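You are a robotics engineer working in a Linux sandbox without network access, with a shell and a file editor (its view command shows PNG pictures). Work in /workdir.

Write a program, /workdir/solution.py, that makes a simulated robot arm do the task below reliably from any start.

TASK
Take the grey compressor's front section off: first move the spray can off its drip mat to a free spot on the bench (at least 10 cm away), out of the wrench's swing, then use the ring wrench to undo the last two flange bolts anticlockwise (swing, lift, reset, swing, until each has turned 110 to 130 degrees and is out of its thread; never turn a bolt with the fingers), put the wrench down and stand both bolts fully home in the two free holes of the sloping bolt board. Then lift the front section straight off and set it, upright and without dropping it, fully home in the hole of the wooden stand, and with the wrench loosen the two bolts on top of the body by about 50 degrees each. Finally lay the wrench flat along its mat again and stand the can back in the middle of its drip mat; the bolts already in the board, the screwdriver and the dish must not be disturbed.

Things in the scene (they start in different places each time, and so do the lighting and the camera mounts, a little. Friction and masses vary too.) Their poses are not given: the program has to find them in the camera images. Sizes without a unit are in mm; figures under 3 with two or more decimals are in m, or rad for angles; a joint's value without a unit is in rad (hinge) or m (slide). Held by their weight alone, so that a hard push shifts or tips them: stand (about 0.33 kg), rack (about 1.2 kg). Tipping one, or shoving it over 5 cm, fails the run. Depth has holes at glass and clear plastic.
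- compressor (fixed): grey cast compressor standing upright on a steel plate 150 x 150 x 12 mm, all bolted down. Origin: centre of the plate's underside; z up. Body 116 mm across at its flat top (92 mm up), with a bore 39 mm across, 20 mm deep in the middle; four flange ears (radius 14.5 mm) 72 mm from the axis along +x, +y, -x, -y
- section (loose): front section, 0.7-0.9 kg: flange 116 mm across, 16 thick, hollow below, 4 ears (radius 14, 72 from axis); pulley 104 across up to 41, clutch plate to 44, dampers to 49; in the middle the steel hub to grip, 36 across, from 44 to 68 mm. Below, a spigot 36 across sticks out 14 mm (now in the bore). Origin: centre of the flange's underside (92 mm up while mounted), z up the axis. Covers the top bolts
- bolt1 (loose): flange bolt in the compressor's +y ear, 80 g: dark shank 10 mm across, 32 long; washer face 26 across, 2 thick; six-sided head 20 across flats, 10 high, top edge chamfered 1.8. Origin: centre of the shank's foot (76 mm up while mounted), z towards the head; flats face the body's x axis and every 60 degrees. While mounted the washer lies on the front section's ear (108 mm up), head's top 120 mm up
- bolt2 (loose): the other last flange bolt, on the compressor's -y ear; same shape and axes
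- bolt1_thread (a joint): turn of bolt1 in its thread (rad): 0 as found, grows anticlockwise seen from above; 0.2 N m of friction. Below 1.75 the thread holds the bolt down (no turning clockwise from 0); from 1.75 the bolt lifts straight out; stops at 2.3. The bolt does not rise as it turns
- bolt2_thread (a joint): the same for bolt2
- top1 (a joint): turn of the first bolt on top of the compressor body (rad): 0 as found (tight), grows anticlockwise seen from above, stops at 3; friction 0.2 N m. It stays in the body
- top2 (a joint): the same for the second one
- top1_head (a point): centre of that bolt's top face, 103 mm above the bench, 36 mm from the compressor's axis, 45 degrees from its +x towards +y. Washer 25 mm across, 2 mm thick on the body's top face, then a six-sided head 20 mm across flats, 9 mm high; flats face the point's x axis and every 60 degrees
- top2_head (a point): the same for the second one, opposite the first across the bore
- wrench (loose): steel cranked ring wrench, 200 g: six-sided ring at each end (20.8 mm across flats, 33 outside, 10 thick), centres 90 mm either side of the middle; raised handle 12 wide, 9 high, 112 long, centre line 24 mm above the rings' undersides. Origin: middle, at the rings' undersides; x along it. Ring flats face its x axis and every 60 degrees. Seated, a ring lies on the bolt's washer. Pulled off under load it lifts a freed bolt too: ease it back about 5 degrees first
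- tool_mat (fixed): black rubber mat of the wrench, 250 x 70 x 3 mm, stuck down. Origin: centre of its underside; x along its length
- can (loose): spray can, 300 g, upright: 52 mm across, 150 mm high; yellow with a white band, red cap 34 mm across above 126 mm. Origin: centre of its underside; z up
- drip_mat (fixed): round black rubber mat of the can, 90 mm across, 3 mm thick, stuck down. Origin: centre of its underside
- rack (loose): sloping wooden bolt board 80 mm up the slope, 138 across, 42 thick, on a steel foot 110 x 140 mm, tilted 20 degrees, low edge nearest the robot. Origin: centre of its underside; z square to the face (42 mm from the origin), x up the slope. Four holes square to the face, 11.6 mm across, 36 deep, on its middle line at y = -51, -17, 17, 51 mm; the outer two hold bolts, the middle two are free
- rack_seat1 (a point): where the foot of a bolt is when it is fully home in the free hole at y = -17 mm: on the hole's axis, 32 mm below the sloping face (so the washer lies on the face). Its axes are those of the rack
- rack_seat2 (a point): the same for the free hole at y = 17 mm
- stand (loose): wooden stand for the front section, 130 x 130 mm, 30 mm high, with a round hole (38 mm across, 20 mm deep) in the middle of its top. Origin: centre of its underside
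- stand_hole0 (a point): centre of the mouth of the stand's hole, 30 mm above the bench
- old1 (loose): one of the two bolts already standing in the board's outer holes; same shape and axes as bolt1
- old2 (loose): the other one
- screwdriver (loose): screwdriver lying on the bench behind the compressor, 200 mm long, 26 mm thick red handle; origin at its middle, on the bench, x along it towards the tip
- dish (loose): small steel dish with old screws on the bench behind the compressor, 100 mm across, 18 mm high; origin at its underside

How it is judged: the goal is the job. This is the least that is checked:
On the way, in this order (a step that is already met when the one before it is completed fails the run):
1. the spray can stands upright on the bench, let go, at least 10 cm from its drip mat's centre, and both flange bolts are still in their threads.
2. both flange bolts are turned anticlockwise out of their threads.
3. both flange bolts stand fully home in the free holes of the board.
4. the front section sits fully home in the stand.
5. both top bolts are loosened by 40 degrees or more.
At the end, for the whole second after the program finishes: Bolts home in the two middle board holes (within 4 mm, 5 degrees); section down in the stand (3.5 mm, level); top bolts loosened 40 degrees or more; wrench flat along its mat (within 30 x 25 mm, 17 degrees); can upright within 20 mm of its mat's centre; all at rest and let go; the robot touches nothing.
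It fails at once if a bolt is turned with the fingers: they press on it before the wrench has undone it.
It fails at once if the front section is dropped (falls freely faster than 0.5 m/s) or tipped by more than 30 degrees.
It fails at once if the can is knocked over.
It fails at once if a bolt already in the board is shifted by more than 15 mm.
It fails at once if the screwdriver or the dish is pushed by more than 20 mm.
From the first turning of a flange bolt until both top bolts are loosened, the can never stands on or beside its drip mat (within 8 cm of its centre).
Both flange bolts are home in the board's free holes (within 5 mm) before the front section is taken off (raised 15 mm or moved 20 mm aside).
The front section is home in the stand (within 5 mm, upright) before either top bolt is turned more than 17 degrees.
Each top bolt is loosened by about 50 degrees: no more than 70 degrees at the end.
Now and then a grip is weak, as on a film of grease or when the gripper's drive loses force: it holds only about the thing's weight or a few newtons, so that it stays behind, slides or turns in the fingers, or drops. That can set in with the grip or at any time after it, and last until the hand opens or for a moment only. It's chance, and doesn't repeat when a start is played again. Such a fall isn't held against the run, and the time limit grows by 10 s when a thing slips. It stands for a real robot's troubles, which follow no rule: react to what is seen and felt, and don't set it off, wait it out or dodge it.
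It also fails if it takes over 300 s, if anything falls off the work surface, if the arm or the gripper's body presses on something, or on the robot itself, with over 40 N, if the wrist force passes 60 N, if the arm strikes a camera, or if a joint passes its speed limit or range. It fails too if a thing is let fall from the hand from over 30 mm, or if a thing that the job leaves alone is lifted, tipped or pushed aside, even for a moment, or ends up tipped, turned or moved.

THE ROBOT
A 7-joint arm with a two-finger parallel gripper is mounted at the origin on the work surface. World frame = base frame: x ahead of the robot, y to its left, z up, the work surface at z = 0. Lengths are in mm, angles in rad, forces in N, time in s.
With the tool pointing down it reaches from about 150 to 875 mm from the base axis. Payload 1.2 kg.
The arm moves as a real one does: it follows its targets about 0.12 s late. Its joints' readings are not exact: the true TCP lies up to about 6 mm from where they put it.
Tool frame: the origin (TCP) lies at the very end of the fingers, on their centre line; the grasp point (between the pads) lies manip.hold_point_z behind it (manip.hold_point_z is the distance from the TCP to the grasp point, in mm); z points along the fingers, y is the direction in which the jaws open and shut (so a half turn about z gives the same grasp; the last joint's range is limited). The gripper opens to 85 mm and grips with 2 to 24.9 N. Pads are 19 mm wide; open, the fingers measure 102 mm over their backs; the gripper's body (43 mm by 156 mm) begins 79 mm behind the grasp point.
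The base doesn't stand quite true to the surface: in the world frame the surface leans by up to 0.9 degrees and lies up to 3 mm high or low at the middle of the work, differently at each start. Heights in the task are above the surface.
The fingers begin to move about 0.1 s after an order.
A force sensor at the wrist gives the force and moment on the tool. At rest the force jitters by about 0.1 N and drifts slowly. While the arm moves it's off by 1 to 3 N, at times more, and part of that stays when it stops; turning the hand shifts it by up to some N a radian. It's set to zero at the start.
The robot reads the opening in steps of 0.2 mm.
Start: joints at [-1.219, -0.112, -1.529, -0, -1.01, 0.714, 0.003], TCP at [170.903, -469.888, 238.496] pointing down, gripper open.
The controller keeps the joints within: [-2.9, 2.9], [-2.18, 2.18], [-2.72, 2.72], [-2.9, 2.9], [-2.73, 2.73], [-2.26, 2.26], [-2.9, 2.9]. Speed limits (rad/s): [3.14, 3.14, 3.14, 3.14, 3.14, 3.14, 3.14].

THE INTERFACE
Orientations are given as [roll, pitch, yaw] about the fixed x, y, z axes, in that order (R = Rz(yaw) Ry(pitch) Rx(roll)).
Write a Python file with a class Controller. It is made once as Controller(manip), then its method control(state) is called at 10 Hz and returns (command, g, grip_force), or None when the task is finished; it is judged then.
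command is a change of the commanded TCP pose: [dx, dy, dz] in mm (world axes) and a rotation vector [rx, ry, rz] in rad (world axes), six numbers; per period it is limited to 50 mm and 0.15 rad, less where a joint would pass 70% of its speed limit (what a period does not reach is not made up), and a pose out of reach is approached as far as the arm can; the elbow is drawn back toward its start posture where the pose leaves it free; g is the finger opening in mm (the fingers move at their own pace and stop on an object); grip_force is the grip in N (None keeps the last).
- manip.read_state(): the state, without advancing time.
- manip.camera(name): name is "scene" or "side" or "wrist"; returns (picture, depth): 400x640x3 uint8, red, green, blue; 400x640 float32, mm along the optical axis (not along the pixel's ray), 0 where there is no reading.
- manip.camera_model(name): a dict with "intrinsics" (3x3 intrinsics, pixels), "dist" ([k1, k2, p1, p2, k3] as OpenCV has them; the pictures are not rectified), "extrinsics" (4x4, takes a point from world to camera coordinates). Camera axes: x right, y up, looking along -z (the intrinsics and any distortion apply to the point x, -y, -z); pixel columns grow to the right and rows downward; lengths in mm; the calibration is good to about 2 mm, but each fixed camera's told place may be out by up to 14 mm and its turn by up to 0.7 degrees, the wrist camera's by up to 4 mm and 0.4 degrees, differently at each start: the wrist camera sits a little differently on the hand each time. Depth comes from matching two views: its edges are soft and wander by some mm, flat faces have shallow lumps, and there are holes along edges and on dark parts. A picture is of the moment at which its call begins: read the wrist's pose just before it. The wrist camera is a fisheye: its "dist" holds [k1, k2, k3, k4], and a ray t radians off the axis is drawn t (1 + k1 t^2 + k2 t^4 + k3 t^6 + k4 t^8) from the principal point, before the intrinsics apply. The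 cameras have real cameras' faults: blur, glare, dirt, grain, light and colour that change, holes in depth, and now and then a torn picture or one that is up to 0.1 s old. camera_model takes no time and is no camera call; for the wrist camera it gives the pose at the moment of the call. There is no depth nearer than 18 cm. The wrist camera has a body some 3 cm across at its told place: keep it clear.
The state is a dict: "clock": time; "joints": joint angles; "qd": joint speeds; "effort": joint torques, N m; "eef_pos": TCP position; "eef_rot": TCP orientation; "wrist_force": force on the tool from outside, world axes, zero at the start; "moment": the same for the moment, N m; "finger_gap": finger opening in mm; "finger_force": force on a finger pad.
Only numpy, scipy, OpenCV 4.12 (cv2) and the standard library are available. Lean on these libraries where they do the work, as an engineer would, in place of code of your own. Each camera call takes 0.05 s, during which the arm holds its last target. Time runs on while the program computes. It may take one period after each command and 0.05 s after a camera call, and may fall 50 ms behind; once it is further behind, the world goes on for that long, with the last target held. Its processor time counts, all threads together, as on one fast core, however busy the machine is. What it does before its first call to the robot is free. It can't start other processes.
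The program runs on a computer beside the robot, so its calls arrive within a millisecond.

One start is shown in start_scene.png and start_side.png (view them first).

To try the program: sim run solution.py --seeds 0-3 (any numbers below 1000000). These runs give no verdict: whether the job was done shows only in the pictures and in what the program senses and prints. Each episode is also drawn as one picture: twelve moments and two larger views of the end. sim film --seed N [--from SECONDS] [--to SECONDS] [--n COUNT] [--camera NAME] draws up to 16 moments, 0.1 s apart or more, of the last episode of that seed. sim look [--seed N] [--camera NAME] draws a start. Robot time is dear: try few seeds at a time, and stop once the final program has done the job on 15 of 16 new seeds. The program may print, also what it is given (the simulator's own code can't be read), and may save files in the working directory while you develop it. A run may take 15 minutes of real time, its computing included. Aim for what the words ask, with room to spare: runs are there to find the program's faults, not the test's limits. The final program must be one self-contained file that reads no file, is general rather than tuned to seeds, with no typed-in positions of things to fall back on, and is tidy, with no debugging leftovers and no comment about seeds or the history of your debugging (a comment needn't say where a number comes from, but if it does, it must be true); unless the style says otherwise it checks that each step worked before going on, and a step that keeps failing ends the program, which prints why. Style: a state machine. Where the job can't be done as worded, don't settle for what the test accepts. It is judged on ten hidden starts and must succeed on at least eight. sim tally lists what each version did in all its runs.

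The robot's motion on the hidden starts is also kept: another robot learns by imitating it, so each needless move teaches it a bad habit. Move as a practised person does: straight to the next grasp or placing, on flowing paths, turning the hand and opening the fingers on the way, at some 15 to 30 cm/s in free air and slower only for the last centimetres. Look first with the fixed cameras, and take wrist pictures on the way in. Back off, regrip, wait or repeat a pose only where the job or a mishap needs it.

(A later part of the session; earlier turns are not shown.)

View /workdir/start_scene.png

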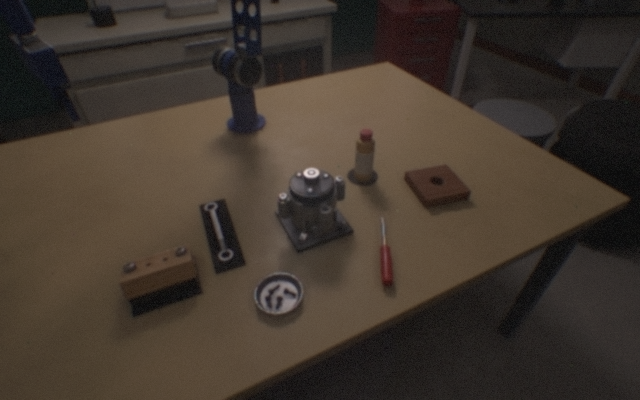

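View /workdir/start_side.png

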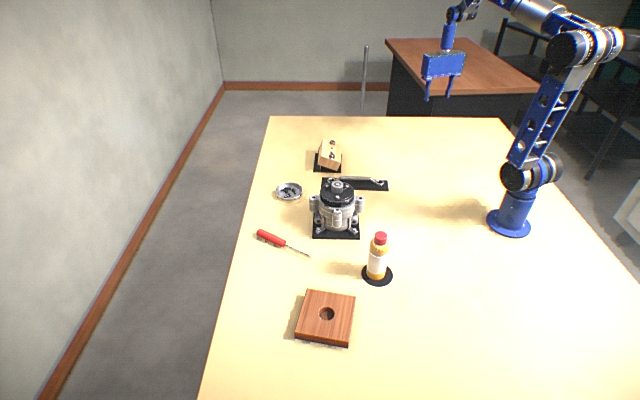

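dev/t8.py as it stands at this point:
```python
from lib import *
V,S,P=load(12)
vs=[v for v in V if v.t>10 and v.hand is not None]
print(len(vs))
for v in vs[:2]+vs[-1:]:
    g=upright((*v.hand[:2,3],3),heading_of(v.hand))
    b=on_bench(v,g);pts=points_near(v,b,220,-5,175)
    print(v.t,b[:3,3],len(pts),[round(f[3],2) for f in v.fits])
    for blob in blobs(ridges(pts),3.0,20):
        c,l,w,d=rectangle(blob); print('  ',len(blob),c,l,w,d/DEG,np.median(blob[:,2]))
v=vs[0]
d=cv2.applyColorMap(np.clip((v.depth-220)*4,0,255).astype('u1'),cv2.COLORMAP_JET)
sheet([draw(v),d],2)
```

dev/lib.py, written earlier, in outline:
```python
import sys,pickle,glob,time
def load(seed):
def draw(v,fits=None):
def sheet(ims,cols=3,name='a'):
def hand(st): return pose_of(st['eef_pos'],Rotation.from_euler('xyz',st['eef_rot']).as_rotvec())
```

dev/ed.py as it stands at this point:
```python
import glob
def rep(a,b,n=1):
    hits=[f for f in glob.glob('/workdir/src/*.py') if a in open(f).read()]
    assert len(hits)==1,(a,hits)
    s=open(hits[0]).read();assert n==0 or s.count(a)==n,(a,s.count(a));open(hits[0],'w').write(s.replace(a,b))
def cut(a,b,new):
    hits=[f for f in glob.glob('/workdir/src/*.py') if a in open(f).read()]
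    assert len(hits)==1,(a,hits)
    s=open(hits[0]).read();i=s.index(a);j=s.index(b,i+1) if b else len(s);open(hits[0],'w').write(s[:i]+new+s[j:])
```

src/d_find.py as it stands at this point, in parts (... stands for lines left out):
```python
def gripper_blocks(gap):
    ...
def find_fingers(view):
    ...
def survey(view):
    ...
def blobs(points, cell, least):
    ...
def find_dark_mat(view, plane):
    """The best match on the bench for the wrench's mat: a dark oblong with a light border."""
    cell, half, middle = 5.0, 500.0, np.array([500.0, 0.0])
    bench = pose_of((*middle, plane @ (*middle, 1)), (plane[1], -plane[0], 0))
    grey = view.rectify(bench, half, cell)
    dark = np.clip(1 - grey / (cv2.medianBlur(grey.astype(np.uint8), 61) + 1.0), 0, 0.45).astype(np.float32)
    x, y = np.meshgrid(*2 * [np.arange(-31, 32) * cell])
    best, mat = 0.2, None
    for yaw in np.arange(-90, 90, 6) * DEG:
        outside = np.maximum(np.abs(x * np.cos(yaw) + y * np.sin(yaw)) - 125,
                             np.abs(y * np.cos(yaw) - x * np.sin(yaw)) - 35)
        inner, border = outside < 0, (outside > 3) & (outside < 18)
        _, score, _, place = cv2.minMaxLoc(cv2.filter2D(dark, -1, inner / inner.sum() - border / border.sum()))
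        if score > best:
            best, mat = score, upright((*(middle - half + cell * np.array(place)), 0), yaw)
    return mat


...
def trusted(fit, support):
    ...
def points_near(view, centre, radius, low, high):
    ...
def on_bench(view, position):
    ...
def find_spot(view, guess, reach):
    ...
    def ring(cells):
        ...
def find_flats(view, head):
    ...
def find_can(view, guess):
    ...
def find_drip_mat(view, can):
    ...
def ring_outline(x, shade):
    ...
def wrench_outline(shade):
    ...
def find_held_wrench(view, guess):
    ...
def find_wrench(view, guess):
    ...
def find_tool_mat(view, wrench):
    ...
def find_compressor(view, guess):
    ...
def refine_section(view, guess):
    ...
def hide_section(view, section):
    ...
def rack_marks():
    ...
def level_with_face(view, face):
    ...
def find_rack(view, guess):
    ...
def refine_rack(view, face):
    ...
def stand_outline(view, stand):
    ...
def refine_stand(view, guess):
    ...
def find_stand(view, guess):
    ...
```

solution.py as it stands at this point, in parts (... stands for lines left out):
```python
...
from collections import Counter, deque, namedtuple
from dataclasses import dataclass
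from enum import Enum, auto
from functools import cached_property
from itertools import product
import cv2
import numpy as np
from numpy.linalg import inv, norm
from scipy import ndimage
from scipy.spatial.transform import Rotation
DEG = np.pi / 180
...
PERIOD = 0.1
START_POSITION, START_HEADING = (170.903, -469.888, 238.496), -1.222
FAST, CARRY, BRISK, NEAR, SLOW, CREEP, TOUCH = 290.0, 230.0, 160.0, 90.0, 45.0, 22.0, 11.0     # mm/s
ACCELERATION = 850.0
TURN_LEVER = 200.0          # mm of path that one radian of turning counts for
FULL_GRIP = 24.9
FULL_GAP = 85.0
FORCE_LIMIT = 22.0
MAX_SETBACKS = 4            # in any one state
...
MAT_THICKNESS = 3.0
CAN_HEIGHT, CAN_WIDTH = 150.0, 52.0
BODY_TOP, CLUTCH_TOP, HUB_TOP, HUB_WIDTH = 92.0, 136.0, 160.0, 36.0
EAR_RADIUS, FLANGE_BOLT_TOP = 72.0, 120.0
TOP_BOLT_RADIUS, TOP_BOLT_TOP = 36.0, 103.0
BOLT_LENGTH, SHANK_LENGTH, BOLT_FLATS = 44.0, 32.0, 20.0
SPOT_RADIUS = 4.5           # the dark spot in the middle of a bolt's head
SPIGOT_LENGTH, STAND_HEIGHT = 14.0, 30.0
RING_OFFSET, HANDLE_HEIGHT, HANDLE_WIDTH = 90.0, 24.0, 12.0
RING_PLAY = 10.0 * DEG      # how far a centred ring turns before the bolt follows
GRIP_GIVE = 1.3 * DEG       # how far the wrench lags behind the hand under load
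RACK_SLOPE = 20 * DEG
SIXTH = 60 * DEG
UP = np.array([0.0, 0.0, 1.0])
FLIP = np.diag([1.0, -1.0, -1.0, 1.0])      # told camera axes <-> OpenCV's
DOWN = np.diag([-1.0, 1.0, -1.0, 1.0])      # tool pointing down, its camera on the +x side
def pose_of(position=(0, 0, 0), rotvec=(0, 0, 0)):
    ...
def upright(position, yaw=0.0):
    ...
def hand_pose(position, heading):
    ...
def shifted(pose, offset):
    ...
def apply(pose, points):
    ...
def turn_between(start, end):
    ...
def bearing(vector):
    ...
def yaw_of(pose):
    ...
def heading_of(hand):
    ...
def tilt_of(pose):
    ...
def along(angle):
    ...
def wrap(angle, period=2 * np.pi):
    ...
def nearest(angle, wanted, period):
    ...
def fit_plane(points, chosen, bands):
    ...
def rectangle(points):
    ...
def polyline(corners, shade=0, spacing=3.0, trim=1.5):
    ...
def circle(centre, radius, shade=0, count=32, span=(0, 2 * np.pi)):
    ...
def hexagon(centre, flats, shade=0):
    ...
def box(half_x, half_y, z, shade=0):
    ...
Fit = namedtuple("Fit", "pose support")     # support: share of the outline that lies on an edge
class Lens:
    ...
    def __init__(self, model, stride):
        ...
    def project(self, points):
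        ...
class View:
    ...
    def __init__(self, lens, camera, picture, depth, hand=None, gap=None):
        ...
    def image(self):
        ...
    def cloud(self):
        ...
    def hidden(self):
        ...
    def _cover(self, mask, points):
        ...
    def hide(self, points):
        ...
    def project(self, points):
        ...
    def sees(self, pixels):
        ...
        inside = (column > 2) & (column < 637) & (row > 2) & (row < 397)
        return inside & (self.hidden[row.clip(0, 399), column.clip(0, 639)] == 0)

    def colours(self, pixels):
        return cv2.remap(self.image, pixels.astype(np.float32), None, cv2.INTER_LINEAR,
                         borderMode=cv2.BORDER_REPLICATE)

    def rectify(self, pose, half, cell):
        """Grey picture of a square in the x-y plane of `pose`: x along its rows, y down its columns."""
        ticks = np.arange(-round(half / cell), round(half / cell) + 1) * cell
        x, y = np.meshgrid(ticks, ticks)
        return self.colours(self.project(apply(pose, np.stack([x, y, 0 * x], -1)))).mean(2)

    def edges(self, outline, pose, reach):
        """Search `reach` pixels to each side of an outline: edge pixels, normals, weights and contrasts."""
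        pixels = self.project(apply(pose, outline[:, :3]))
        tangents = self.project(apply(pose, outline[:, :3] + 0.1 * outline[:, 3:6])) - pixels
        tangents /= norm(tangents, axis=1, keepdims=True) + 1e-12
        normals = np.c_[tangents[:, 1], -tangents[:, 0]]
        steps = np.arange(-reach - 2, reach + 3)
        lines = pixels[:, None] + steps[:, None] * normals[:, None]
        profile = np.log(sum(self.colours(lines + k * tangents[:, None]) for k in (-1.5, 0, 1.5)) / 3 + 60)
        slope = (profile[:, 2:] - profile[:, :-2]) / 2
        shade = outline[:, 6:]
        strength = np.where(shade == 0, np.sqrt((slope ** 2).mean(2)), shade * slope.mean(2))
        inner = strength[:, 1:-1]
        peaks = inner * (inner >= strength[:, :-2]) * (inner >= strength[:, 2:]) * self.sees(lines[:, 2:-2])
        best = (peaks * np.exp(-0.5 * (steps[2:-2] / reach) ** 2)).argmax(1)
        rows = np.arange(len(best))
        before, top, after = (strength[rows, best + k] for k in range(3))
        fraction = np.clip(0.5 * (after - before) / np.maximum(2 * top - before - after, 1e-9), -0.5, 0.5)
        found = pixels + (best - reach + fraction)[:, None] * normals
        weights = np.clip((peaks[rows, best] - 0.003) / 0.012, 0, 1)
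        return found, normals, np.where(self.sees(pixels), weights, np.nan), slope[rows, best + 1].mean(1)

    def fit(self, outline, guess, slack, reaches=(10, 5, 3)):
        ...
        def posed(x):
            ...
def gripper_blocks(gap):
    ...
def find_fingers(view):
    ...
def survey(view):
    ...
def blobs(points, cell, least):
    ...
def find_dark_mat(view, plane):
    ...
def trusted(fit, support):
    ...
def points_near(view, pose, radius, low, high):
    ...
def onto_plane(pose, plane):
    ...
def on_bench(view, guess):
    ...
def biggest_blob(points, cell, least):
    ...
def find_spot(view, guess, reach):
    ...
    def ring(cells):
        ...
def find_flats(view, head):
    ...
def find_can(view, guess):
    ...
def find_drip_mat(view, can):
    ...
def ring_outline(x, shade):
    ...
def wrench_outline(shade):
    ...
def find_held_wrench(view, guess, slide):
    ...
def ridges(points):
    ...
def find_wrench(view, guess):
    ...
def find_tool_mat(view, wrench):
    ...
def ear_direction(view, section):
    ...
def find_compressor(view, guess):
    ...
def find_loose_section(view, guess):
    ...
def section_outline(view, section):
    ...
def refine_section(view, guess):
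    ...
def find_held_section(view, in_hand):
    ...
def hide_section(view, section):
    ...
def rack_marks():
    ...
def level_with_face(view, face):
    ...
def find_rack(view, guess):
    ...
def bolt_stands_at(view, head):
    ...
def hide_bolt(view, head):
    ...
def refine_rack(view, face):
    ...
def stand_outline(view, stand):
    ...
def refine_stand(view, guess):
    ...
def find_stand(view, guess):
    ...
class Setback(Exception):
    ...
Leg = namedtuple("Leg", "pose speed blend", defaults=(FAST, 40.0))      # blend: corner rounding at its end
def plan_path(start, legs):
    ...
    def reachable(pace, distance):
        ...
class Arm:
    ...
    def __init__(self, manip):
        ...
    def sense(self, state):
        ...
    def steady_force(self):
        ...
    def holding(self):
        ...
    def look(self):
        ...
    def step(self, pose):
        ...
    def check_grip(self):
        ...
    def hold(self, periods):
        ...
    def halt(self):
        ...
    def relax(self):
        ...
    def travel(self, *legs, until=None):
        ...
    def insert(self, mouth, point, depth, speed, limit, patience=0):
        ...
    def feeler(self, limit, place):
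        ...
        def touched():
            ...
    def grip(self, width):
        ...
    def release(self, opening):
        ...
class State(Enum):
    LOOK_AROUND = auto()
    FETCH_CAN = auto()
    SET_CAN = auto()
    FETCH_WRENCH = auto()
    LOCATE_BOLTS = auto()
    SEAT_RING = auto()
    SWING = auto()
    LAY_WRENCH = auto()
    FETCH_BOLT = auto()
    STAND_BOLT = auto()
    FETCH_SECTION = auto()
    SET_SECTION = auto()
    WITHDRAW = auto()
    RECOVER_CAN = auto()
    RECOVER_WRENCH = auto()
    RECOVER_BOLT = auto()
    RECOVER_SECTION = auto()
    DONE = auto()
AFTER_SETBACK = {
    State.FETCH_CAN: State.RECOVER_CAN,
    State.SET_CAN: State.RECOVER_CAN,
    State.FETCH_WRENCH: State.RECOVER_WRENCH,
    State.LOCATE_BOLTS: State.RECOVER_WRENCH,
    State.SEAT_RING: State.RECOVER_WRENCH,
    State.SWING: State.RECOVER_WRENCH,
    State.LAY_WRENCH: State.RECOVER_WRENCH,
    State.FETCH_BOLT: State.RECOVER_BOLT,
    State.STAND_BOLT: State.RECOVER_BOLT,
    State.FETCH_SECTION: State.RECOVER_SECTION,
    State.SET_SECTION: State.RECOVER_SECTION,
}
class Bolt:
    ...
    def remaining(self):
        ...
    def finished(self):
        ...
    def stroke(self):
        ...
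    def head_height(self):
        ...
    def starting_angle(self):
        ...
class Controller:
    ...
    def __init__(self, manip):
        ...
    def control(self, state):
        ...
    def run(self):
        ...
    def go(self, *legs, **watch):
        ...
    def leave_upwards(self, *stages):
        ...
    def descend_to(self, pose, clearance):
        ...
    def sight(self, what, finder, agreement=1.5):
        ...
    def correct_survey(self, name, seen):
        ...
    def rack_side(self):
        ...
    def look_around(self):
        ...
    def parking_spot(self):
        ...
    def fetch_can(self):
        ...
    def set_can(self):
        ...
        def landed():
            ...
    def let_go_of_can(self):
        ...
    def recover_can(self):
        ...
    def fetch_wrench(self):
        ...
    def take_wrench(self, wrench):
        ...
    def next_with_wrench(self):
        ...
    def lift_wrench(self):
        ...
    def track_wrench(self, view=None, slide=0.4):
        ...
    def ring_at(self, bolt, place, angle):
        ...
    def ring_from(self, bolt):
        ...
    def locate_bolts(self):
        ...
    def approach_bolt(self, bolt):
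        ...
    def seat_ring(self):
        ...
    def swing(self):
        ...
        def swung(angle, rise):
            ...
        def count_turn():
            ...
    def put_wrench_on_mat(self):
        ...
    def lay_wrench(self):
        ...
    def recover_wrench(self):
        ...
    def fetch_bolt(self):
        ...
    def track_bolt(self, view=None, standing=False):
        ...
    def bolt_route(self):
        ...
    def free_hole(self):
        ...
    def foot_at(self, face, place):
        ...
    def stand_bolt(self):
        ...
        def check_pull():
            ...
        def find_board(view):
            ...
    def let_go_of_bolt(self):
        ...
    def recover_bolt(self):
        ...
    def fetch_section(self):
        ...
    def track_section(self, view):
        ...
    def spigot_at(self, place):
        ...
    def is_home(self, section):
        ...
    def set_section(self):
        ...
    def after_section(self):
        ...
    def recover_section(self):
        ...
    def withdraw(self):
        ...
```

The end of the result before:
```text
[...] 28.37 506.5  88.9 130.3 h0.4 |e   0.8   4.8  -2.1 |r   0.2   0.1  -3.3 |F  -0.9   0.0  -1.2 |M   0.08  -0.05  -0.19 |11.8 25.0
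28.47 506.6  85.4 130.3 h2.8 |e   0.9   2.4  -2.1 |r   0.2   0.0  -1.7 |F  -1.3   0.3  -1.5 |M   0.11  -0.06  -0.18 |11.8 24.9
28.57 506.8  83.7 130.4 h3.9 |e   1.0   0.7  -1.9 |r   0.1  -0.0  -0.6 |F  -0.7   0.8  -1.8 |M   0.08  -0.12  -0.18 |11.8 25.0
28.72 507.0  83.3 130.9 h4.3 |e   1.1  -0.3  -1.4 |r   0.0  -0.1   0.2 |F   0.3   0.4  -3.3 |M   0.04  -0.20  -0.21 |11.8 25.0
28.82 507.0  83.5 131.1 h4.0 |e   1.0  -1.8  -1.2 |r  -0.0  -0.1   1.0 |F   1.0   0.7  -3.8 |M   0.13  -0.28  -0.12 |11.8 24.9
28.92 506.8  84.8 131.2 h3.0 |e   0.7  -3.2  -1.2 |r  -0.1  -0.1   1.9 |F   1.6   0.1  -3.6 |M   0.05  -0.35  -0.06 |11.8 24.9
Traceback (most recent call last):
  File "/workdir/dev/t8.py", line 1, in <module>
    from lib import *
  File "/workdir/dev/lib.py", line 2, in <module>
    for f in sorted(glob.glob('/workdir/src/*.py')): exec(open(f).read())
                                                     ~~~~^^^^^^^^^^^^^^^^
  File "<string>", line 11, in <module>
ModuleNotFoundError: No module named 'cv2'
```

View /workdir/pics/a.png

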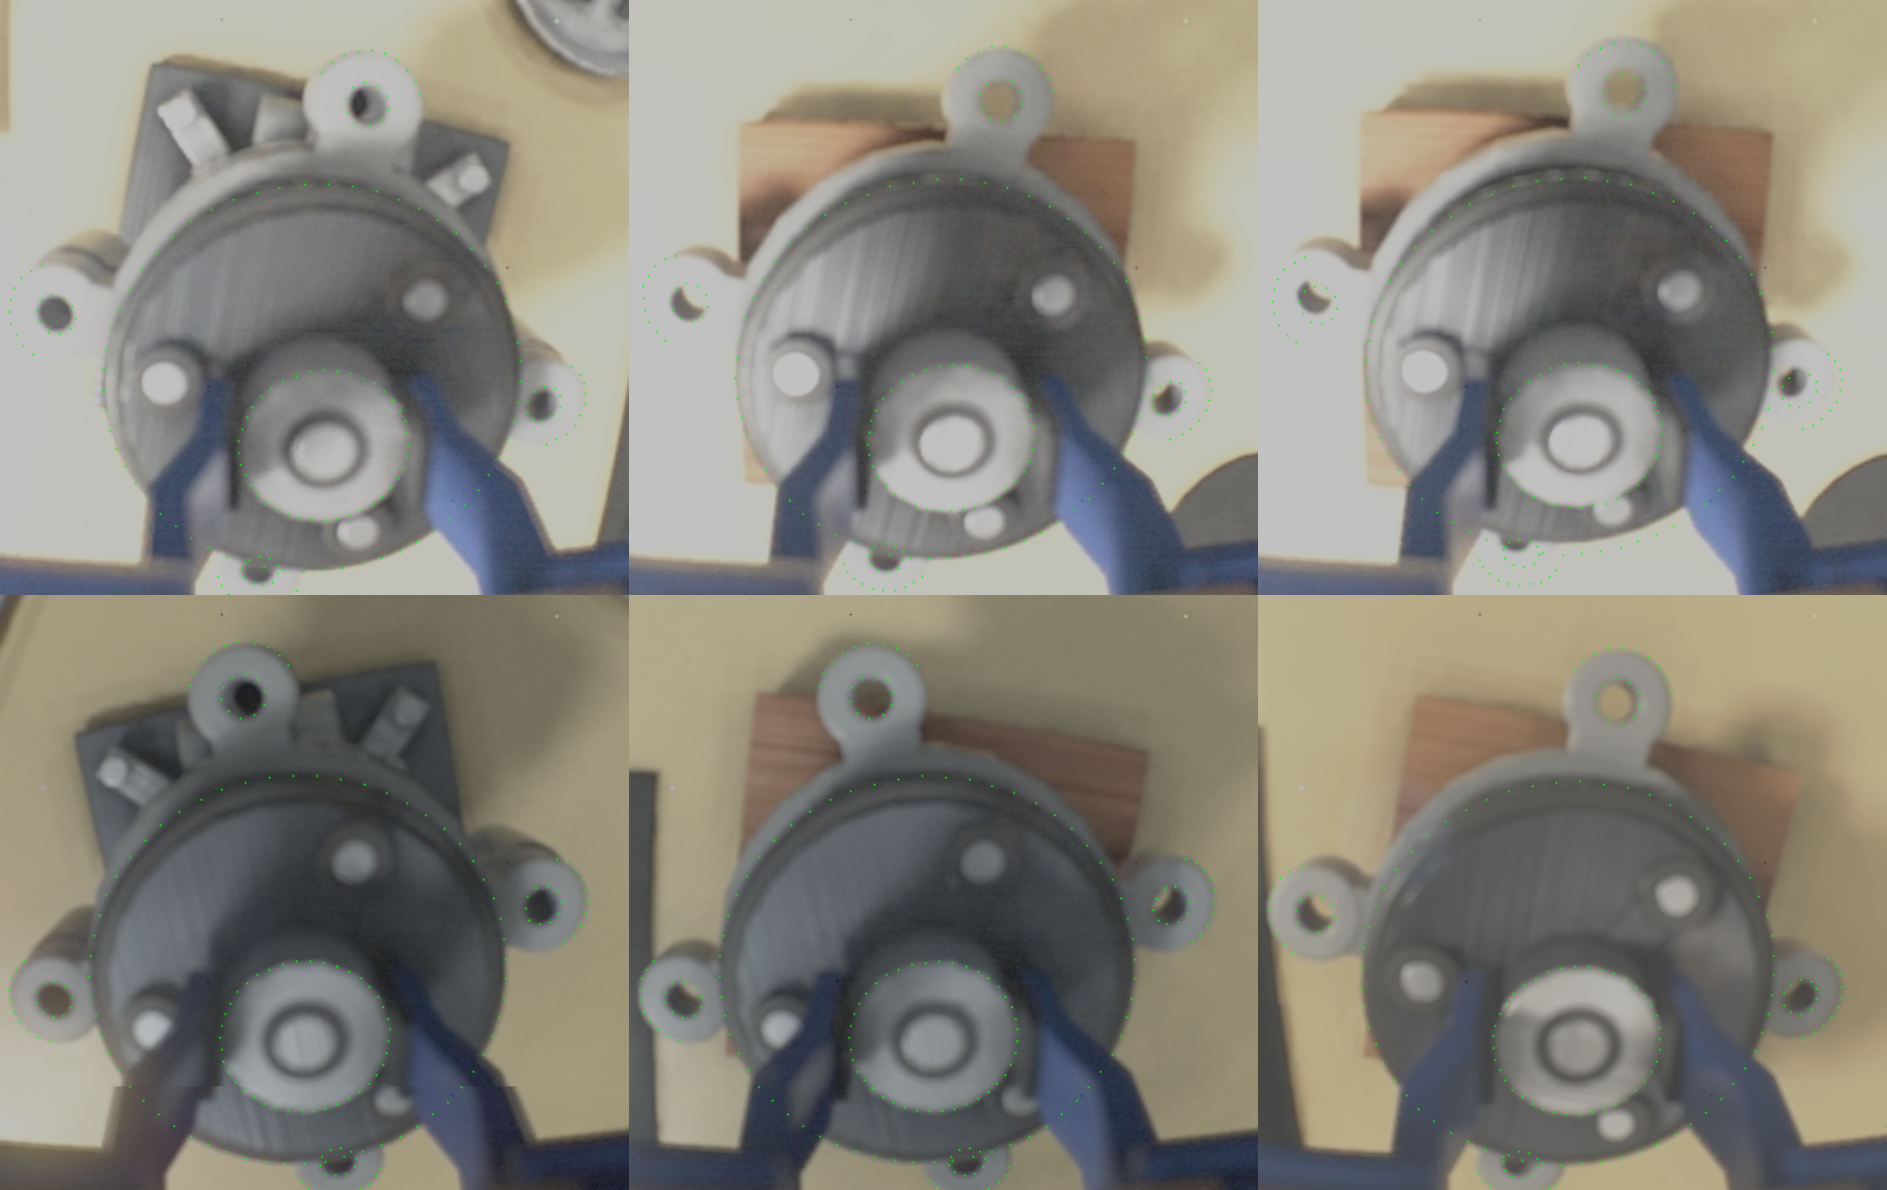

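```bash
cd /workdir; python3 dev/t8.py
```

View /workdir/pics/a.png

```text
36
11.325 [ 885.14 -322.21    8.84] 13155 []
11.475 [ 884.29 -325.08    8.85] 13297 []
21.175 [ 899.88 -327.97    9.  ] 9453 []
```

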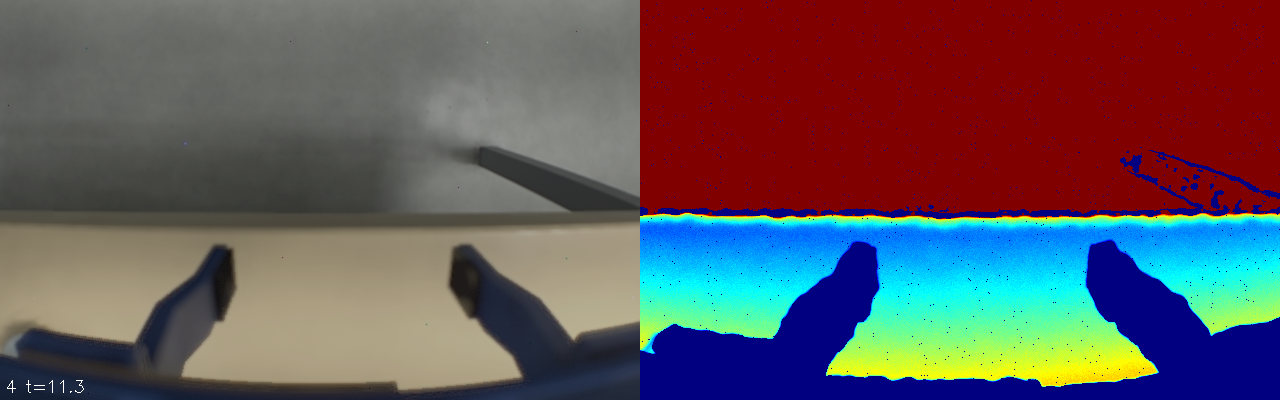

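```bash
cd /workdir; cat > dev/t8.py <<'E'
from lib import *
ims=[]
for sd in range(14):
    try: V,S,P=load(sd)
    except Exception as e: print(sd,e);continue
    for v in [v for v in V if v.hand is None]:
        f,r=survey(v); print(sd,{k:(p[:2,3].round(),round(yaw_of(p)/DEG)) for k,p in f.items()})
        if sd in (12,11): ims+= [v.picture[...,::-1], cv2.resize(cv2.cvtColor(v.rectify(pose_of((500,0,0)),500,5).astype('u1'),8),(640,400))]
sheet(ims,2)
E
python3 dev/t8.py | sed 's/array//g'
```

View /workdir/pics/a.png

```text
0 {'can': (([488., 199.]), 0), 'stand': (([586., 363.]), 176), 'rack': (([ 549., -375.]), 2), 'compressor': (([584., -13.]), 0), 'tool_mat': (([ 525., -205.]), 0)}
1 {'can': (([500., 199.]), 0), 'compressor': (([596.,   7.]), 0), 'stand': (([ 595., -370.]), 172), 'tool_mat': (([ 525., -220.]), -6)}
1 {'stand': (([ 589., -374.]), 77), 'can': (([485., 214.]), 0), 'compressor': (([579.,  25.]), 0), 'rack': (([562., 345.]), 7), 'tool_mat': (([ 510., -220.]), -6)}
2 {'can': (([482., 213.]), 0), 'rack': (([585., 378.]), 4), 'compressor': (([573., -11.]), 0), 'stand': (([ 566., -351.]), 168), 'tool_mat': (([ 510., -200.]), 0)}
3 {'can': (([ 536., -206.]), 0), 'stand': (([567., 367.]), 84), 'rack': (([ 556., -353.]), -2), 'compressor': (([571., -13.]), 0), 'tool_mat': (([485., 210.]), 0)}
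4 {'can': (([470., 197.]), 0), 'rack': (([581., 377.]), -10), 'stand': (([ 576., -354.]), 4), 'compressor': (([592.,  -2.]), 0), 'tool_mat': (([ 515., -215.]), 0)}
4 {'stand': (([ 589., -363.]), 87), 'can': (([474., 203.]), 0), 'compressor': (([594.,  -0.]), 0), 'rack': (([590., 355.]), -5), 'tool_mat': (([ 520., -225.]), 0)}
5 {'can': (([483., 190.]), 0), 'stand': (([577., 354.]), 164), 'rack': (([ 580., -377.]), -8), 'compressor': (([598.,  -0.]), 0), 'tool_mat': (([ 510., -230.]), 6)}
5 {'rack': (([ 578., -366.]), -6), 'can': (([475., 217.]), 0), 'compressor': (([591.,  23.]), 0), 'stand': (([578., 360.]), 73), 'tool_mat': (([ 510., -215.]), 0)}
6 {'can': (([ 522., -215.]), 0), 'stand': (([560., 357.]), 179), 'rack': (([ 583., -371.]), -1), 'compressor': (([591., -10.]), 0), 'tool_mat': (([485., 210.]), 6)}
7 {'can': (([464., 210.]), 0), 'stand': (([586., 387.]), 106), 'rack': (([ 549., -363.]), -7), 'compressor': (([581.,  24.]), 0), 'tool_mat': (([ 475., -200.]), 0)}
8 {'can': (([ 544., -207.]), 0), 'rack': (([578., 364.]), -1), 'stand': (([ 600., -373.]), 4), 'compressor': (([593.,  11.]), 0), 'tool_mat': (([475., 205.]), 0)}
9 {'can': (([489., 204.]), 0), 'stand': (([ 561., -350.]), 8), 'compressor': (([591., -10.]), 0), 'tool_mat': (([ 530., -220.]), -6)}
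9 {'stand': (([ 577., -347.]), 103), 'can': (([491., 215.]), 0), 'compressor': (([602.,   9.]), 0), 'rack': (([569., 365.]), 5), 'tool_mat': (([ 545., -215.]), -6)}
10 {'can': (([493., 219.]), 0), 'stand': (([571., 386.]), 104), 'rack': (([ 564., -341.]), 6), 'compressor': (([604.,  -2.]), 0), 'tool_mat': (([ 505., -205.]), -6)}
11 {'can': (([485., 192.]), 0), 'stand': (([575., 356.]), 87), 'compressor': (([567.,  -9.]), 0), 'rack': (([ 583., -378.]), -1), 'tool_mat': (([ 495., -215.]), 0)}
12 {'can': (([ 547., -219.]), 0), 'stand': (([583., 376.]), 77), 'rack': (([ 579., -352.]), 10), 'compressor': (([578.,  19.]), 0), 'tool_mat': (([1000., -365.]), 0)}
13 {'can': (([482., 211.]), 0), 'rack': (([575., 369.]), 0), 'stand': (([ 562., -353.]), 179), 'compressor': (([595.,  15.]), 0), 'tool_mat': (([ 500., -220.]), 0)}
```

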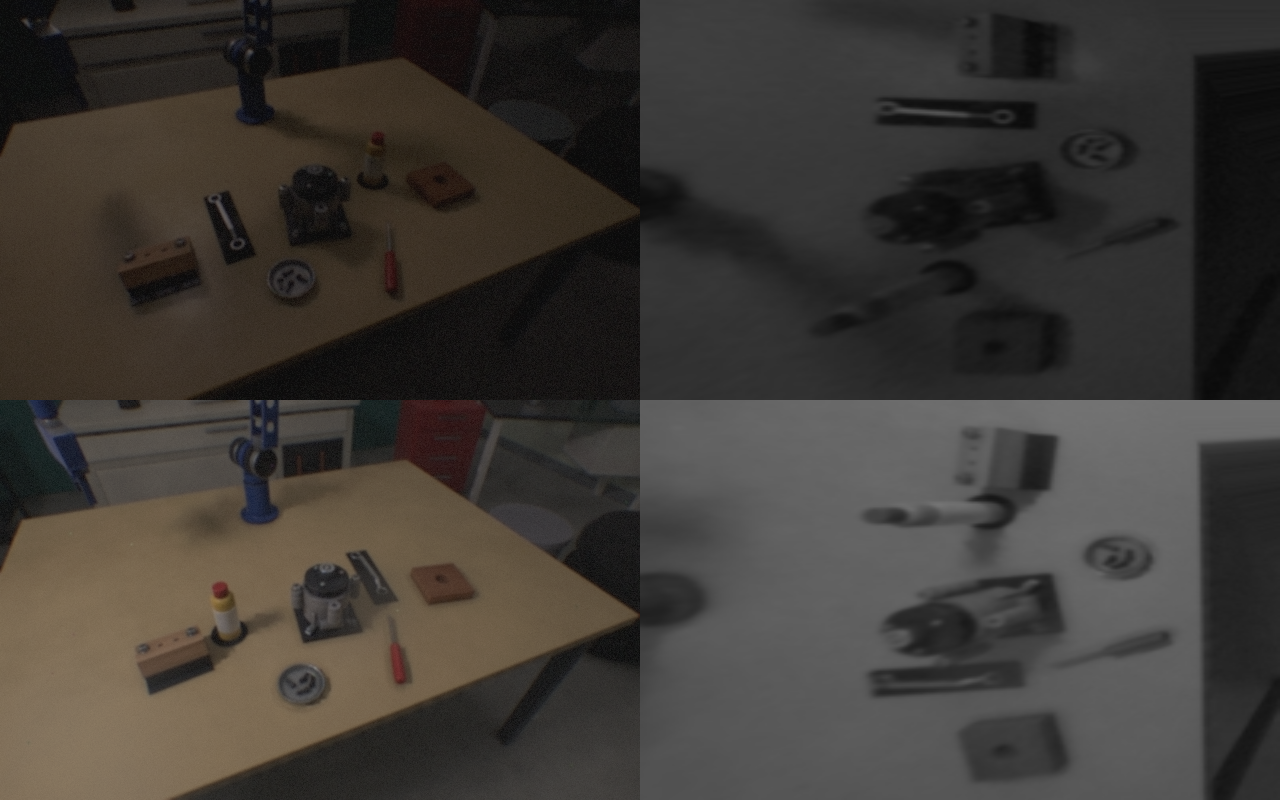

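```bash
cd /workdir; cat > dev/e1.py <<'E'
from ed import *
cut('''    def rectify(self''','''    def edges(''','''    def square(self, pose, half, cell):
        """Pixels of a square grid in the x-y plane of `pose`: x along its rows, y down its columns."""
        ticks = np.arange(-round(half / cell), round(half / cell) + 1) * cell
        x, y = np.meshgrid(ticks, ticks)
        return self.project(apply(pose, np.stack([x, y, 0 * x], -1))).astype(np.float32)

    def rectify(self, pose, half, cell):
        return self.colours(self.square(pose, half, cell)).mean(2)

''')
rep('''    grey = view.rectify(bench, half, cell)
''','''    pixels, heights = view.square(bench, half, cell), np.zeros(view.depth.shape, np.float32)
    heights[view.depth > 0] = apply(inv(bench), view.cloud)[:, 2]
    elsewhere = np.abs(cv2.remap(heights, pixels, None, cv2.INTER_NEAREST, borderValue=np.inf)) > 40
    elsewhere = cv2.morphologyEx(elsewhere.astype(np.uint8), cv2.MORPH_CLOSE, np.ones((7, 7), np.uint8)) > 0
    grey = view.colours(pixels).mean(2)
    grey[elsewhere] = np.median(grey[~elsewhere])       # paint over the floor and the tall things
''')
rep('''        if score > best:
            best, mat =''','''        dbg2(score, place)
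        if score > best:
            best, mat =''')
E
python3 dev/e1.py; cat > dev/t8.py <<'E'
import lib
from lib import *
for sd in range(14):
    V,S,P=load(sd)
    for v in [v for v in V if v.hand is None]:
        sc=[];lib.dbg2=lambda s,p:sc.append((s,p))
        t=time.process_time();f,r=survey(v);t=time.process_time()-t
        b=max(sc);o=max([s for s in sc if norm(np.subtract(s[1],b[1]))>20])
        print(sd,f['tool_mat'][:2,3],round(yaw_of(f['tool_mat'])/DEG),'%.2f other %.2f'%(b[0],o[0]),o[1],'%.2f'%t)
        for blob in blobs(r,5.,60):
            top=np.percentile(blob[:,2],97);c,l,w,d=rectangle(blob[blob[:,2]>.55*top])
            if 'rack' not in f: print('    ',len(blob),round(top),c,round(l),round(w))
E
python3 dev/t8.py; sed -i '/dbg2/d' src/d_find.py
```

```bash
cd /workdir; for s in 6 8 9 10 11 13; do echo == $s; grep -E 'ring|hover|seat|swung|turned|[A-Z]:' data/out$s.txt | awk '/   ring/{r=$0;sub(/.*ring/,"",r);next}{print $0 "   |" r}'; done
```

```text
0 [ 525. -205.] 0 0.36 other 0.24 (117, 17) 2.54
1 [ 525. -220.] -6 0.37 other 0.23 (123, 171) 0.75
     821 149 [480.78 213.19] 79 49
     3138 154 [579.86  14.89] 151 128
     223 31 [ 532.59 -218.41] 137 17
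     1584 74 [566.33 366.46] 181 94
     3362 32 [ 594.88 -369.96] 144 136
     417 26 [787.06  91.39] 109 29
1 [ 515. -220.] -6 0.36 other 0.22 (110, 110) 0.70
2 [ 510. -200.] 0 0.38 other 0.21 (123, 173) 0.77
3 [485. 210.] 0 0.38 other 0.23 (109, 84) 0.87
4 [ 515. -215.] 0 0.33 other 0.20 (123, 170) 0.88
4 [ 525. -230.] 0 0.28 other 0.20 (129, 105) 0.85
5 [ 510. -230.] 6 0.40 other 0.23 (122, 15) 0.82
5 [ 510. -215.] 0 0.34 other 0.18 (117, 114) 0.78
6 [485. 210.] 6 0.33 other 0.23 (126, 32) 0.71
7 [ 475. -200.] 0 0.38 other 0.21 (118, 23) 0.72
8 [475. 205.] 0 0.36 other 0.25 (123, 176) 0.70
9 [ 530. -220.] -6 0.38 other 0.23 (119, 172) 0.79
     789 150 [478.63 210.49] 61 49
     256 32 [ 537.41 -213.92] 137 16
     3128 33 [ 561.35 -350.16] 148 133
     1494 72 [559.23 381.93] 181 96
     3452 153 [581.78  -5.83] 140 130
     388 26 [770.25 103.23] 110 28
9 [ 545. -215.] -6 0.27 other 0.20 (111, 107) 0.74
10 [ 505. -205.] -6 0.38 other 0.27 (121, 40) 0.81
11 [ 495. -215.] 0 0.31 other 0.21 (126, 21) 0.84
12 [460. 210.] -6 0.30 other 0.25 (120, 40) 0.82
13 [ 500. -220.] 0 0.38 other 0.23 (121, 172) 0.73
```

```text
== 6
      17.3 hover [-0.11 -0.55]   | [-85.97  -0.54  13.76] [-0.17  0.79  0.38]
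      18.6 seat [  0.98  -0.78 -11.62] [ 0.93 -0.94]   | [-86.22  -0.36  13.78] [-0.2   0.81  0.21]
      20.4 swung 60.4 10.0 0.19   | [-86.41  -0.8   12.74] [-0.34  0.14  0.57]
      22.6 hover [-0.53  0.4 ]   | [-86.44  -0.39  12.59] [-0.52  0.05  0.22]
      24.3 seat [ -0.25   0.41 -11.12] [-0.12  0.47]   | [-86.57  -0.11  11.48] [-0.58 -0.65  0.08]
      26.1 swung 120.1 9.6 0.18   | [-87.05  -0.67  10.1 ] [-0.62 -1.55  0.54]
      30.6 hover [0.16 0.1 ]   | [-86.78  -0.48  12.25] [-0.03 -0.19  0.37]
      32.2 seat [  0.33  -0.47 -12.52] [0.32 0.04]   | [-86.93  -0.49  11.16] [ 0.   -0.87  0.33]
      34.0 swung 60.4 12.4 0.19   | [-86.64  -0.98  12.34] [ 0.17 -0.13  0.69]
      36.2 hover [-0.21 -0.68]   | [-86.77  -0.59  12.38] [ 0.33 -0.1   0.42]
      37.6 seat [ -0.02  -0.59 -12.11] [-0.19 -0.48]   | [-87.05  -0.73  10.68] [ 0.31 -1.17  0.45]
      39.4 swung 120.5 11.7 0.19   | [-86.59  -0.93  11.5 ] [ 0.33 -0.66  0.63]
      45.4 bolt [0.55 0.28] turned 123.52043610018876   | [-86.59  -0.93  11.5 ] [ 0.33 -0.66  0.63]
      46.6 STAND_BOLT: the grip has gone weak   | [-86.59  -0.93  11.5 ] [ 0.33 -0.66  0.63]
      47.8 bolt [0.77 0.16] turned 126.49224141982715   | [-86.59  -0.93  11.5 ] [ 0.33 -0.66  0.63]
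      57.7 bolt [-0.27  0.56] turned 117.52642436276238   | [-86.59  -0.93  11.5 ] [ 0.33 -0.66  0.63]
      60.9 STAND_BOLT: the grip has gone weak   | [-86.59  -0.93  11.5 ] [ 0.33 -0.66  0.63]
      82.2 hover [-0.48 -0.21]   | [-85.65  -0.62  15.07] [0.15 1.59 0.39]
      83.5 seat [ -0.39  -0.58 -12.09] [-0.29 -0.42]   | [-85.8   -0.86  14.28] [0.23 1.09 0.51]
      85.1 swung 50.7 11.5 0.2   | [-85.56  -0.76  14.8 ] [0.27 1.41 0.51]
      87.8 hover [ 0.06 -0.37]   | [-85.18  -0.76  15.46] [0.88 1.81 0.59]
      89.2 seat [  0.19  -0.88 -11.74] [ 0.34 -0.8 ]   | [-85.52  -0.76  14.54] [0.64 1.2  0.69]
      90.8 swung 50.8 9.9 0.16   | [-85.89  -0.74  13.31] [0.44 0.43 0.63]
== 8
      16.8 hover [0.31 0.05]   | [-85.73  -0.65  12.5 ] [ 0.26 -0.04  0.38]
      18.4 seat [  1.11  -0.23 -11.74] [ 0.98 -0.19]   | [-85.92  -0.79  12.29] [ 0.07 -0.16  0.44]
      20.2 swung 60.3 9.8 0.21   | [-86.01  -1.48  11.25] [ 0.14 -0.8   0.82]
      22.4 hover [-1.07 -0.46]   | [-85.67  -0.72  12.38] [ 0.3  -0.09  0.32]
      24.0 seat [ -0.23   0.22 -11.85] [-0.24  0.31]   | [-85.84  -0.53  12.65] [0.11 0.09 0.16]
      25.7 swung 120.0 10.2 0.19   | [-85.94  -1.23  11.74] [ 0.28 -0.47  0.55]
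      30.3 hover [1.19 0.35]   | [-85.69  -1.02  12.82] [0.32 0.19 0.42]
      31.9 seat [  0.88  -0.72 -11.99] [ 1.01 -0.13]   | [-86.43  -1.41  10.94] [ 0.48 -1.    0.65]
      33.7 swung 60.9 11.0 0.15   | [-86.01  -1.21  11.77] [ 0.53 -0.46  0.48]
      35.9 hover [-0.76 -0.4 ]   | [-85.9   -1.08  12.38] [ 0.49 -0.09  0.41]
      37.1 seat [-0.89  0.76 -7.03] [-0.75  0.79]   | [-85.88  -1.05  12.03] [ 0.6  -0.32  0.37]
      38.8 swung 120.3 8.7 0.13   | [-85.57  -1.67  12.92] [0.65 0.25 0.76]
      44.8 bolt [ 1.43 -0.32] turned 117.53100091459659   | [-85.57  -1.67  12.92] [0.65 0.25 0.76]
      54.0 bolt [-0.33  0.61] turned 132.45885412046565   | [-85.57  -1.67  12.92] [0.65 0.25 0.76]
      79.6 hover [-0.09 -0.04]   | [-86.3   -0.84  13.56] [-0.14  0.63  0.56]
      81.1 seat [ -0.11  -0.72 -10.29] [-0.02 -0.49]   | [-86.7   -1.28  12.06] [-0.13 -0.3   0.84]
      82.6 swung 50.7 10.2 0.2   | [-86.18  -1.29  13.21] [-0.07  0.43  0.79]
      85.8 hover [0.01 0.21]   | [-86.29  -1.01  13.44] [-0.1   0.56  0.61]
      87.3 seat [ -0.04  -0.78 -10.62] [ 0.03 -0.38]   | [-86.44  -1.17  12.9 ] [-0.15  0.22  0.68]
      88.9 swung 50.7 9.9 0.24   | [-86.07  -1.18  13.66] [-0.2   0.7   0.69]
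== 9
      18.9 hover [0.06 0.28]   | [-84.05  -0.48  14.66] [0.01 1.36 0.31]
      20.7 seat [  0.4    0.19 -11.64] [0.19 0.16]   | [-84.49  -0.45  12.56] [-0.02  0.02  0.32]
      22.4 swung 60.6 10.8 0.21   | [-84.65  -0.64  13.12] [-0.08  0.37  0.44]
      24.7 hover [ 0.03 -0.35]   | [-84.08  -0.41  14.75] [-0.1   1.41  0.3 ]
      26.3 seat [  0.17  -0.32 -11.94] [ 0.06 -0.31]   | [-84.58  -0.4   12.99] [-0.15  0.28  0.33]
      28.1 swung 120.6 10.8 0.21   | [-84.54  -0.65  13.39] [-0.14  0.54  0.46]
      31.3 hover [ 0.33 -0.52]   | [-84.34   0.18  13.86] [-0.41  0.83 -0.09]
      32.7 seat [  1.29  -0.49 -10.29] [ 1.11 -0.77]   | [-84.71   0.09  12.82] [-0.24  0.16 -0.01]
      34.4 swung 60.1 8.6 0.18   | [-85.14  -0.58  11.76] [-0.22 -0.52  0.46]
      36.7 hover [-0.62  0.52]   | [-84.39   0.2   13.99] [-0.27  0.9  -0.1 ]
      38.1 seat [ -0.44   0.49 -10.61] [-0.42  0.4 ]   | [-84.63   0.11  12.99] [-0.17  0.27 -0.03]
      39.9 swung 120.1 9.4 0.25   | [-85.07  -0.58  12.3 ] [-0.12 -0.18  0.42]
      46.2 bolt [-0.14  0.9 ] turned 121.36500574394766   | [-85.07  -0.58  12.3 ] [-0.12 -0.18  0.42]
      56.0 bolt [0.64 1.38] turned 120.83664320564942   | [-85.07  -0.58  12.3 ] [-0.12 -0.18  0.42]
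      80.1 hover [-0.11 -0.41]   | [-84.18  -0.58  14.97] [0.68 1.54 0.37]
      81.2 seat [-0.42  0.77 -7.59] [0.   0.19]   | [-84.29  -0.73  14.95] [0.87 1.5  0.5 ]
      82.8 swung 50.6 8.8 0.22   | [-84.64  -0.87  14.28] [0.53 1.08 0.55]
      85.9 hover [0.11 0.6 ]   | [-84.21  -0.65  14.71] [0.57 1.33 0.46]
      87.5 seat [  0.19   0.12 -11.44] [ 0.19 -0.21]   | [-84.79  -0.77  13.99] [0.8  0.85 0.6 ]
      89.0 swung 50.7 9.8 0.25   | [-84.95  -0.85  13.48] [0.45 0.54 0.61]
== 10
      17.9 hover [0.49 0.39]   | [-85.    -0.49  13.36] [-0.36  0.52  0.31]
      19.3 seat [  0.25  -0.   -11.44] [ 0.18 -0.17]   | [-85.19  -0.61  12.25] [-0.14 -0.18  0.33]
      21.0 swung 60.4 10.5 0.18   | [-85.96  -1.24   9.29] [-0.23 -2.07  0.77]
      23.4 hover [-0.48  0.11]   | [-85.95  -0.81   9.25] [-0.04 -2.09  0.49]
      25.0 seat [ 0.04 -0.17 -9.88] [ 0.08 -0.13]   | [-86.85  -0.66   4.33] [-0.03 -5.18  0.41]
      26.8 swung 120.5 8.2 0.2   | [-87.18  -1.07   0.68] [-0.22 -7.47  0.71]
      30.1 hover [ 0.29 -0.12]   | [-86.95  -0.31   2.8 ] [-0.46 -6.15  0.15]
      31.8 SEAT_RING: the wrench has shifted in the fingers   | [-88.28  -0.13  -4.33] [ -0.53 -10.59   0.24]
      41.0 hover [-0.3   0.01]   | [-85.55  -0.13  13.1 ] [-0.41  0.35  0.11]
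      42.3 seat [  0.91  -0.39 -10.43] [ 0.93 -0.41]   | [-85.52  -0.12  12.95] [-0.28  0.24  0.11]
      44.0 swung 60.2 8.5 0.22   | [-86.01  -0.64  11.68] [-0.33 -0.56  0.47]
      46.3 hover [-1.1  -0.29]   | [-85.36  -0.45  13.27] [-0.58  0.46  0.34]
      47.5 seat [ -0.57   0.11 -10.64] [-0.42 -0.06]   | [-85.64  -0.29  12.52] [-0.36 -0.03  0.22]
      49.3 swung 120.4 9.0 0.16   | [-86.08  -0.6   11.66] [-0.39 -0.57  0.47]
      55.4 bolt [0.29 1.11] turned 114.62268529063131   | [-86.08  -0.6   11.66] [-0.39 -0.57  0.47]
      56.9 STAND_BOLT: the grip has gone weak   | [-86.08  -0.6   11.66] [-0.39 -0.57  0.47]
      58.1 bolt [0.03 1.18] turned 115.72808615602813   | [-86.08  -0.6   11.66] [-0.39 -0.57  0.47]
      59.4 STAND_BOLT: the grip has gone weak   | [-86.08  -0.6   11.66] [-0.39 -0.57  0.47]
      60.6 bolt [0.1  1.37] turned 113.52988675538582   | [-86.08  -0.6   11.66] [-0.39 -0.57  0.47]
      70.2 bolt [ 0.72 -0.45] turned 126.86068332672328   | [-86.08  -0.6   11.66] [-0.39 -0.57  0.47]
      96.4 hover [0.13 0.08]   | [-84.62  -0.98  14.87] [-0.01  1.51  0.53]
      98.1 seat [  0.05  -0.13 -10.87] [ 0.17 -0.08]   | [-85.03  -0.82  13.52] [-0.09  0.63  0.45]
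      99.6 swung 50.7 10.4 0.19   | [-84.91  -0.84  13.94] [0.19 0.88 0.49]
     102.4 hover [0.28 0.42]   | [-84.83   0.22  14.12] [ 0.17  1.   -0.25]
     103.9 seat [  0.36  -0.13 -10.2 ] [ 0.45 -0.26]   | [-85.31  -0.13  12.66] [0.06 0.05 0.03]
     105.5 swung 50.3 8.6 0.21   | [-85.56  -0.53  11.81] [-0.07 -0.48  0.29]
== 11
      19.1 hover [1.4  1.08]   | [-85.63  -0.54  14.59] [0.61 1.28 0.37]
      20.6 seat [  1.07  -0.03 -12.98] [1.26 0.49]   | [-86.05  -0.7   13.92] [0.61 0.85 0.45]
      22.3 swung 60.7 12.7 0.22   | [-85.78  -0.76  14.48] [0.59 1.2  0.5 ]
      24.7 hover [-0.12  0.26]   | [-85.81  -0.69  14.4 ] [0.84 1.14 0.47]
      26.4 seat [ -0.12  -0.05 -12.75] [0.14 0.43]   | [-86.2   -0.94  13.24] [0.75 0.4  0.61]
      28.2 swung 120.7 12.6 0.19   | [-85.85  -1.03  14.18] [0.64 1.   0.67]
      31.4 hover [ 0.28 -0.46]   | [-85.73  -0.36  14.09] [0.86 0.94 0.28]
      32.9 seat [  0.85  -0.53 -11.3 ] [ 0.94 -0.49]   | [-85.92  -0.57  12.71] [0.76 0.07 0.35]
      34.6 swung 60.6 11.0 0.15   | [-85.99  -0.85  13.31] [0.64 0.45 0.5 ]
      36.9 hover [-0.61 -0.34]   | [-85.85  -0.39  13.49] [0.67 0.56 0.27]
      38.0 seat [ 2.67  0.23 -1.47] [-0.7  -0.43]   | [-86.94  -0.48   9.24] [ 0.76 -2.14  0.34]
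      38.6 hover [ 0.67 -0.1 ]   | [-86.5   -0.48  11.06] [ 0.95 -0.99  0.35]
      40.0 seat [  0.36  -0.09 -12.2 ] [0.45 0.06]   | [-86.77  -0.52  10.17] [ 0.81 -1.54  0.3 ]
      41.8 swung 120.4 11.3 0.2   | [-86.85  -1.1   10.18] [ 0.81 -1.53  0.65]
      48.0 bolt [-0.09  0.73] turned 118.47889431817387   | [-86.85  -1.1   10.18] [ 0.81 -1.53  0.65]
      57.6 bolt [-0.38 -1.12] turned 120.87334762358292   | [-86.85  -1.1   10.18] [ 0.81 -1.53  0.65]
      84.8 hover False   | [-84.86  -0.81  15.65] [0.4  1.96 0.55]
      86.2 seat [  0.2   -0.33 -12.36] [0.56 0.19]   | [-85.01  -0.84  15.18] [0.41 1.65 0.56]
      87.8 swung 50.6 12.2 0.27   | [-84.84  -1.07  15.22] [0.52 1.66 0.69]
      90.5 hover [ 0.12 -0.4 ]   | [-85.57  -0.65  13.58] [0.71 0.6  0.37]
      92.2 seat [  0.19  -0.74 -11.62] [ 0.36 -0.7 ]   | [-85.25  -0.87  13.94] [0.68 0.83 0.48]
      93.7 swung 50.4 11.2 0.22   | [-85.18  -1.2   14.4 ] [0.5  1.11 0.67]
== 13
      18.5 hover [0.33 0.08]   | [-85.98  -0.7   10.16] [-0.15 -1.48  0.51]
      19.9 seat [  0.35   0.45 -11.19] [0.39 0.2 ]   | [-86.09  -0.58   9.22] [-0.35 -2.06  0.44]
      21.6 swung 60.4 10.7 0.2   | [-85.88  -1.06   9.99] [-0.48 -1.56  0.68]
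      23.9 hover [-0.6  -0.95]   | [-86.04  -0.69  10.1 ] [-0.28 -1.49  0.46]
      25.4 seat [ -0.56  -0.35 -10.99] [-0.52 -0.64]   | [-86.09  -0.7    9.02] [-0.27 -2.16  0.47]
      27.2 swung 120.5 10.7 0.22   | [-85.84  -1.06  10.06] [-0.44 -1.49  0.62]
      30.3 hover [0.18 0.1 ]   | [-85.63  -0.05  10.61] [-0.64 -1.15 -0.06]
      31.6 seat [  0.66  -0.03 -10.42] [ 0.28 -0.16]   | [-85.85  -0.23   9.95] [-0.55 -1.54 -0.04]
      33.3 swung 59.9 9.4 0.21   | [-86.4   -1.23   9.56] [-0.22 -1.78  0.55]
      35.6 hover [-0.75 -0.91]   | [-85.68  -0.15  10.64] [-0.24 -1.1  -0.2 ]
      36.8 seat [ -0.07  -0.65 -10.45] [-0.27 -1.11]   | [-85.9   -0.24   9.64] [-0.13 -1.71 -0.2 ]
      38.6 swung 119.9 9.5 0.2   | [-86.41  -1.53   9.42] [ 0.17 -1.83  0.56]
      44.5 bolt [0.58 1.26] turned 118.22348877834932   | [-86.41  -1.53   9.42] [ 0.17 -1.83  0.56]
      45.9 STAND_BOLT: the grip has gone weak   | [-86.41  -1.53   9.42] [ 0.17 -1.83  0.56]
      47.1 bolt [0.51 1.27] turned 117.16056054916436   | [-86.41  -1.53   9.42] [ 0.17 -1.83  0.56]
      48.3 STAND_BOLT: the grip has gone weak   | [-86.41  -1.53   9.42] [ 0.17 -1.83  0.56]
      49.5 bolt [0.54 0.68] turned 118.74269479355601   | [-86.41  -1.53   9.42] [ 0.17 -1.83  0.56]
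      59.0 bolt [1.18 0.53] turned 120.38575162187453   | [-86.41  -1.53   9.42] [ 0.17 -1.83  0.56]
      83.3 hover [ 0.03 -0.05]   | [-84.89  -0.77  12.95] [0.18 0.26 0.41]
      84.9 seat [  0.31  -0.21 -10.6 ] [ 0.11 -0.11]   | [-85.26  -0.73  11.31] [ 0.39 -0.77  0.36]
      86.4 swung 50.8 9.6 0.15   | [-85.28  -0.83  11.42] [ 0.05 -0.68  0.36]
      89.2 hover [0.28 0.48]   | [-85.06  -0.19  12.11] [-0.5  -0.24 -0.11]
      90.7 seat [ 0.66  0.04 -9.32] [ 0.35 -0.09]   | [-85.47  -0.16  10.66] [-0.59 -1.15 -0.11]
      92.3 swung 50.0 8.7 0.19   | [-85.87  -0.86  10.81] [-0.67 -1.07  0.41]
```

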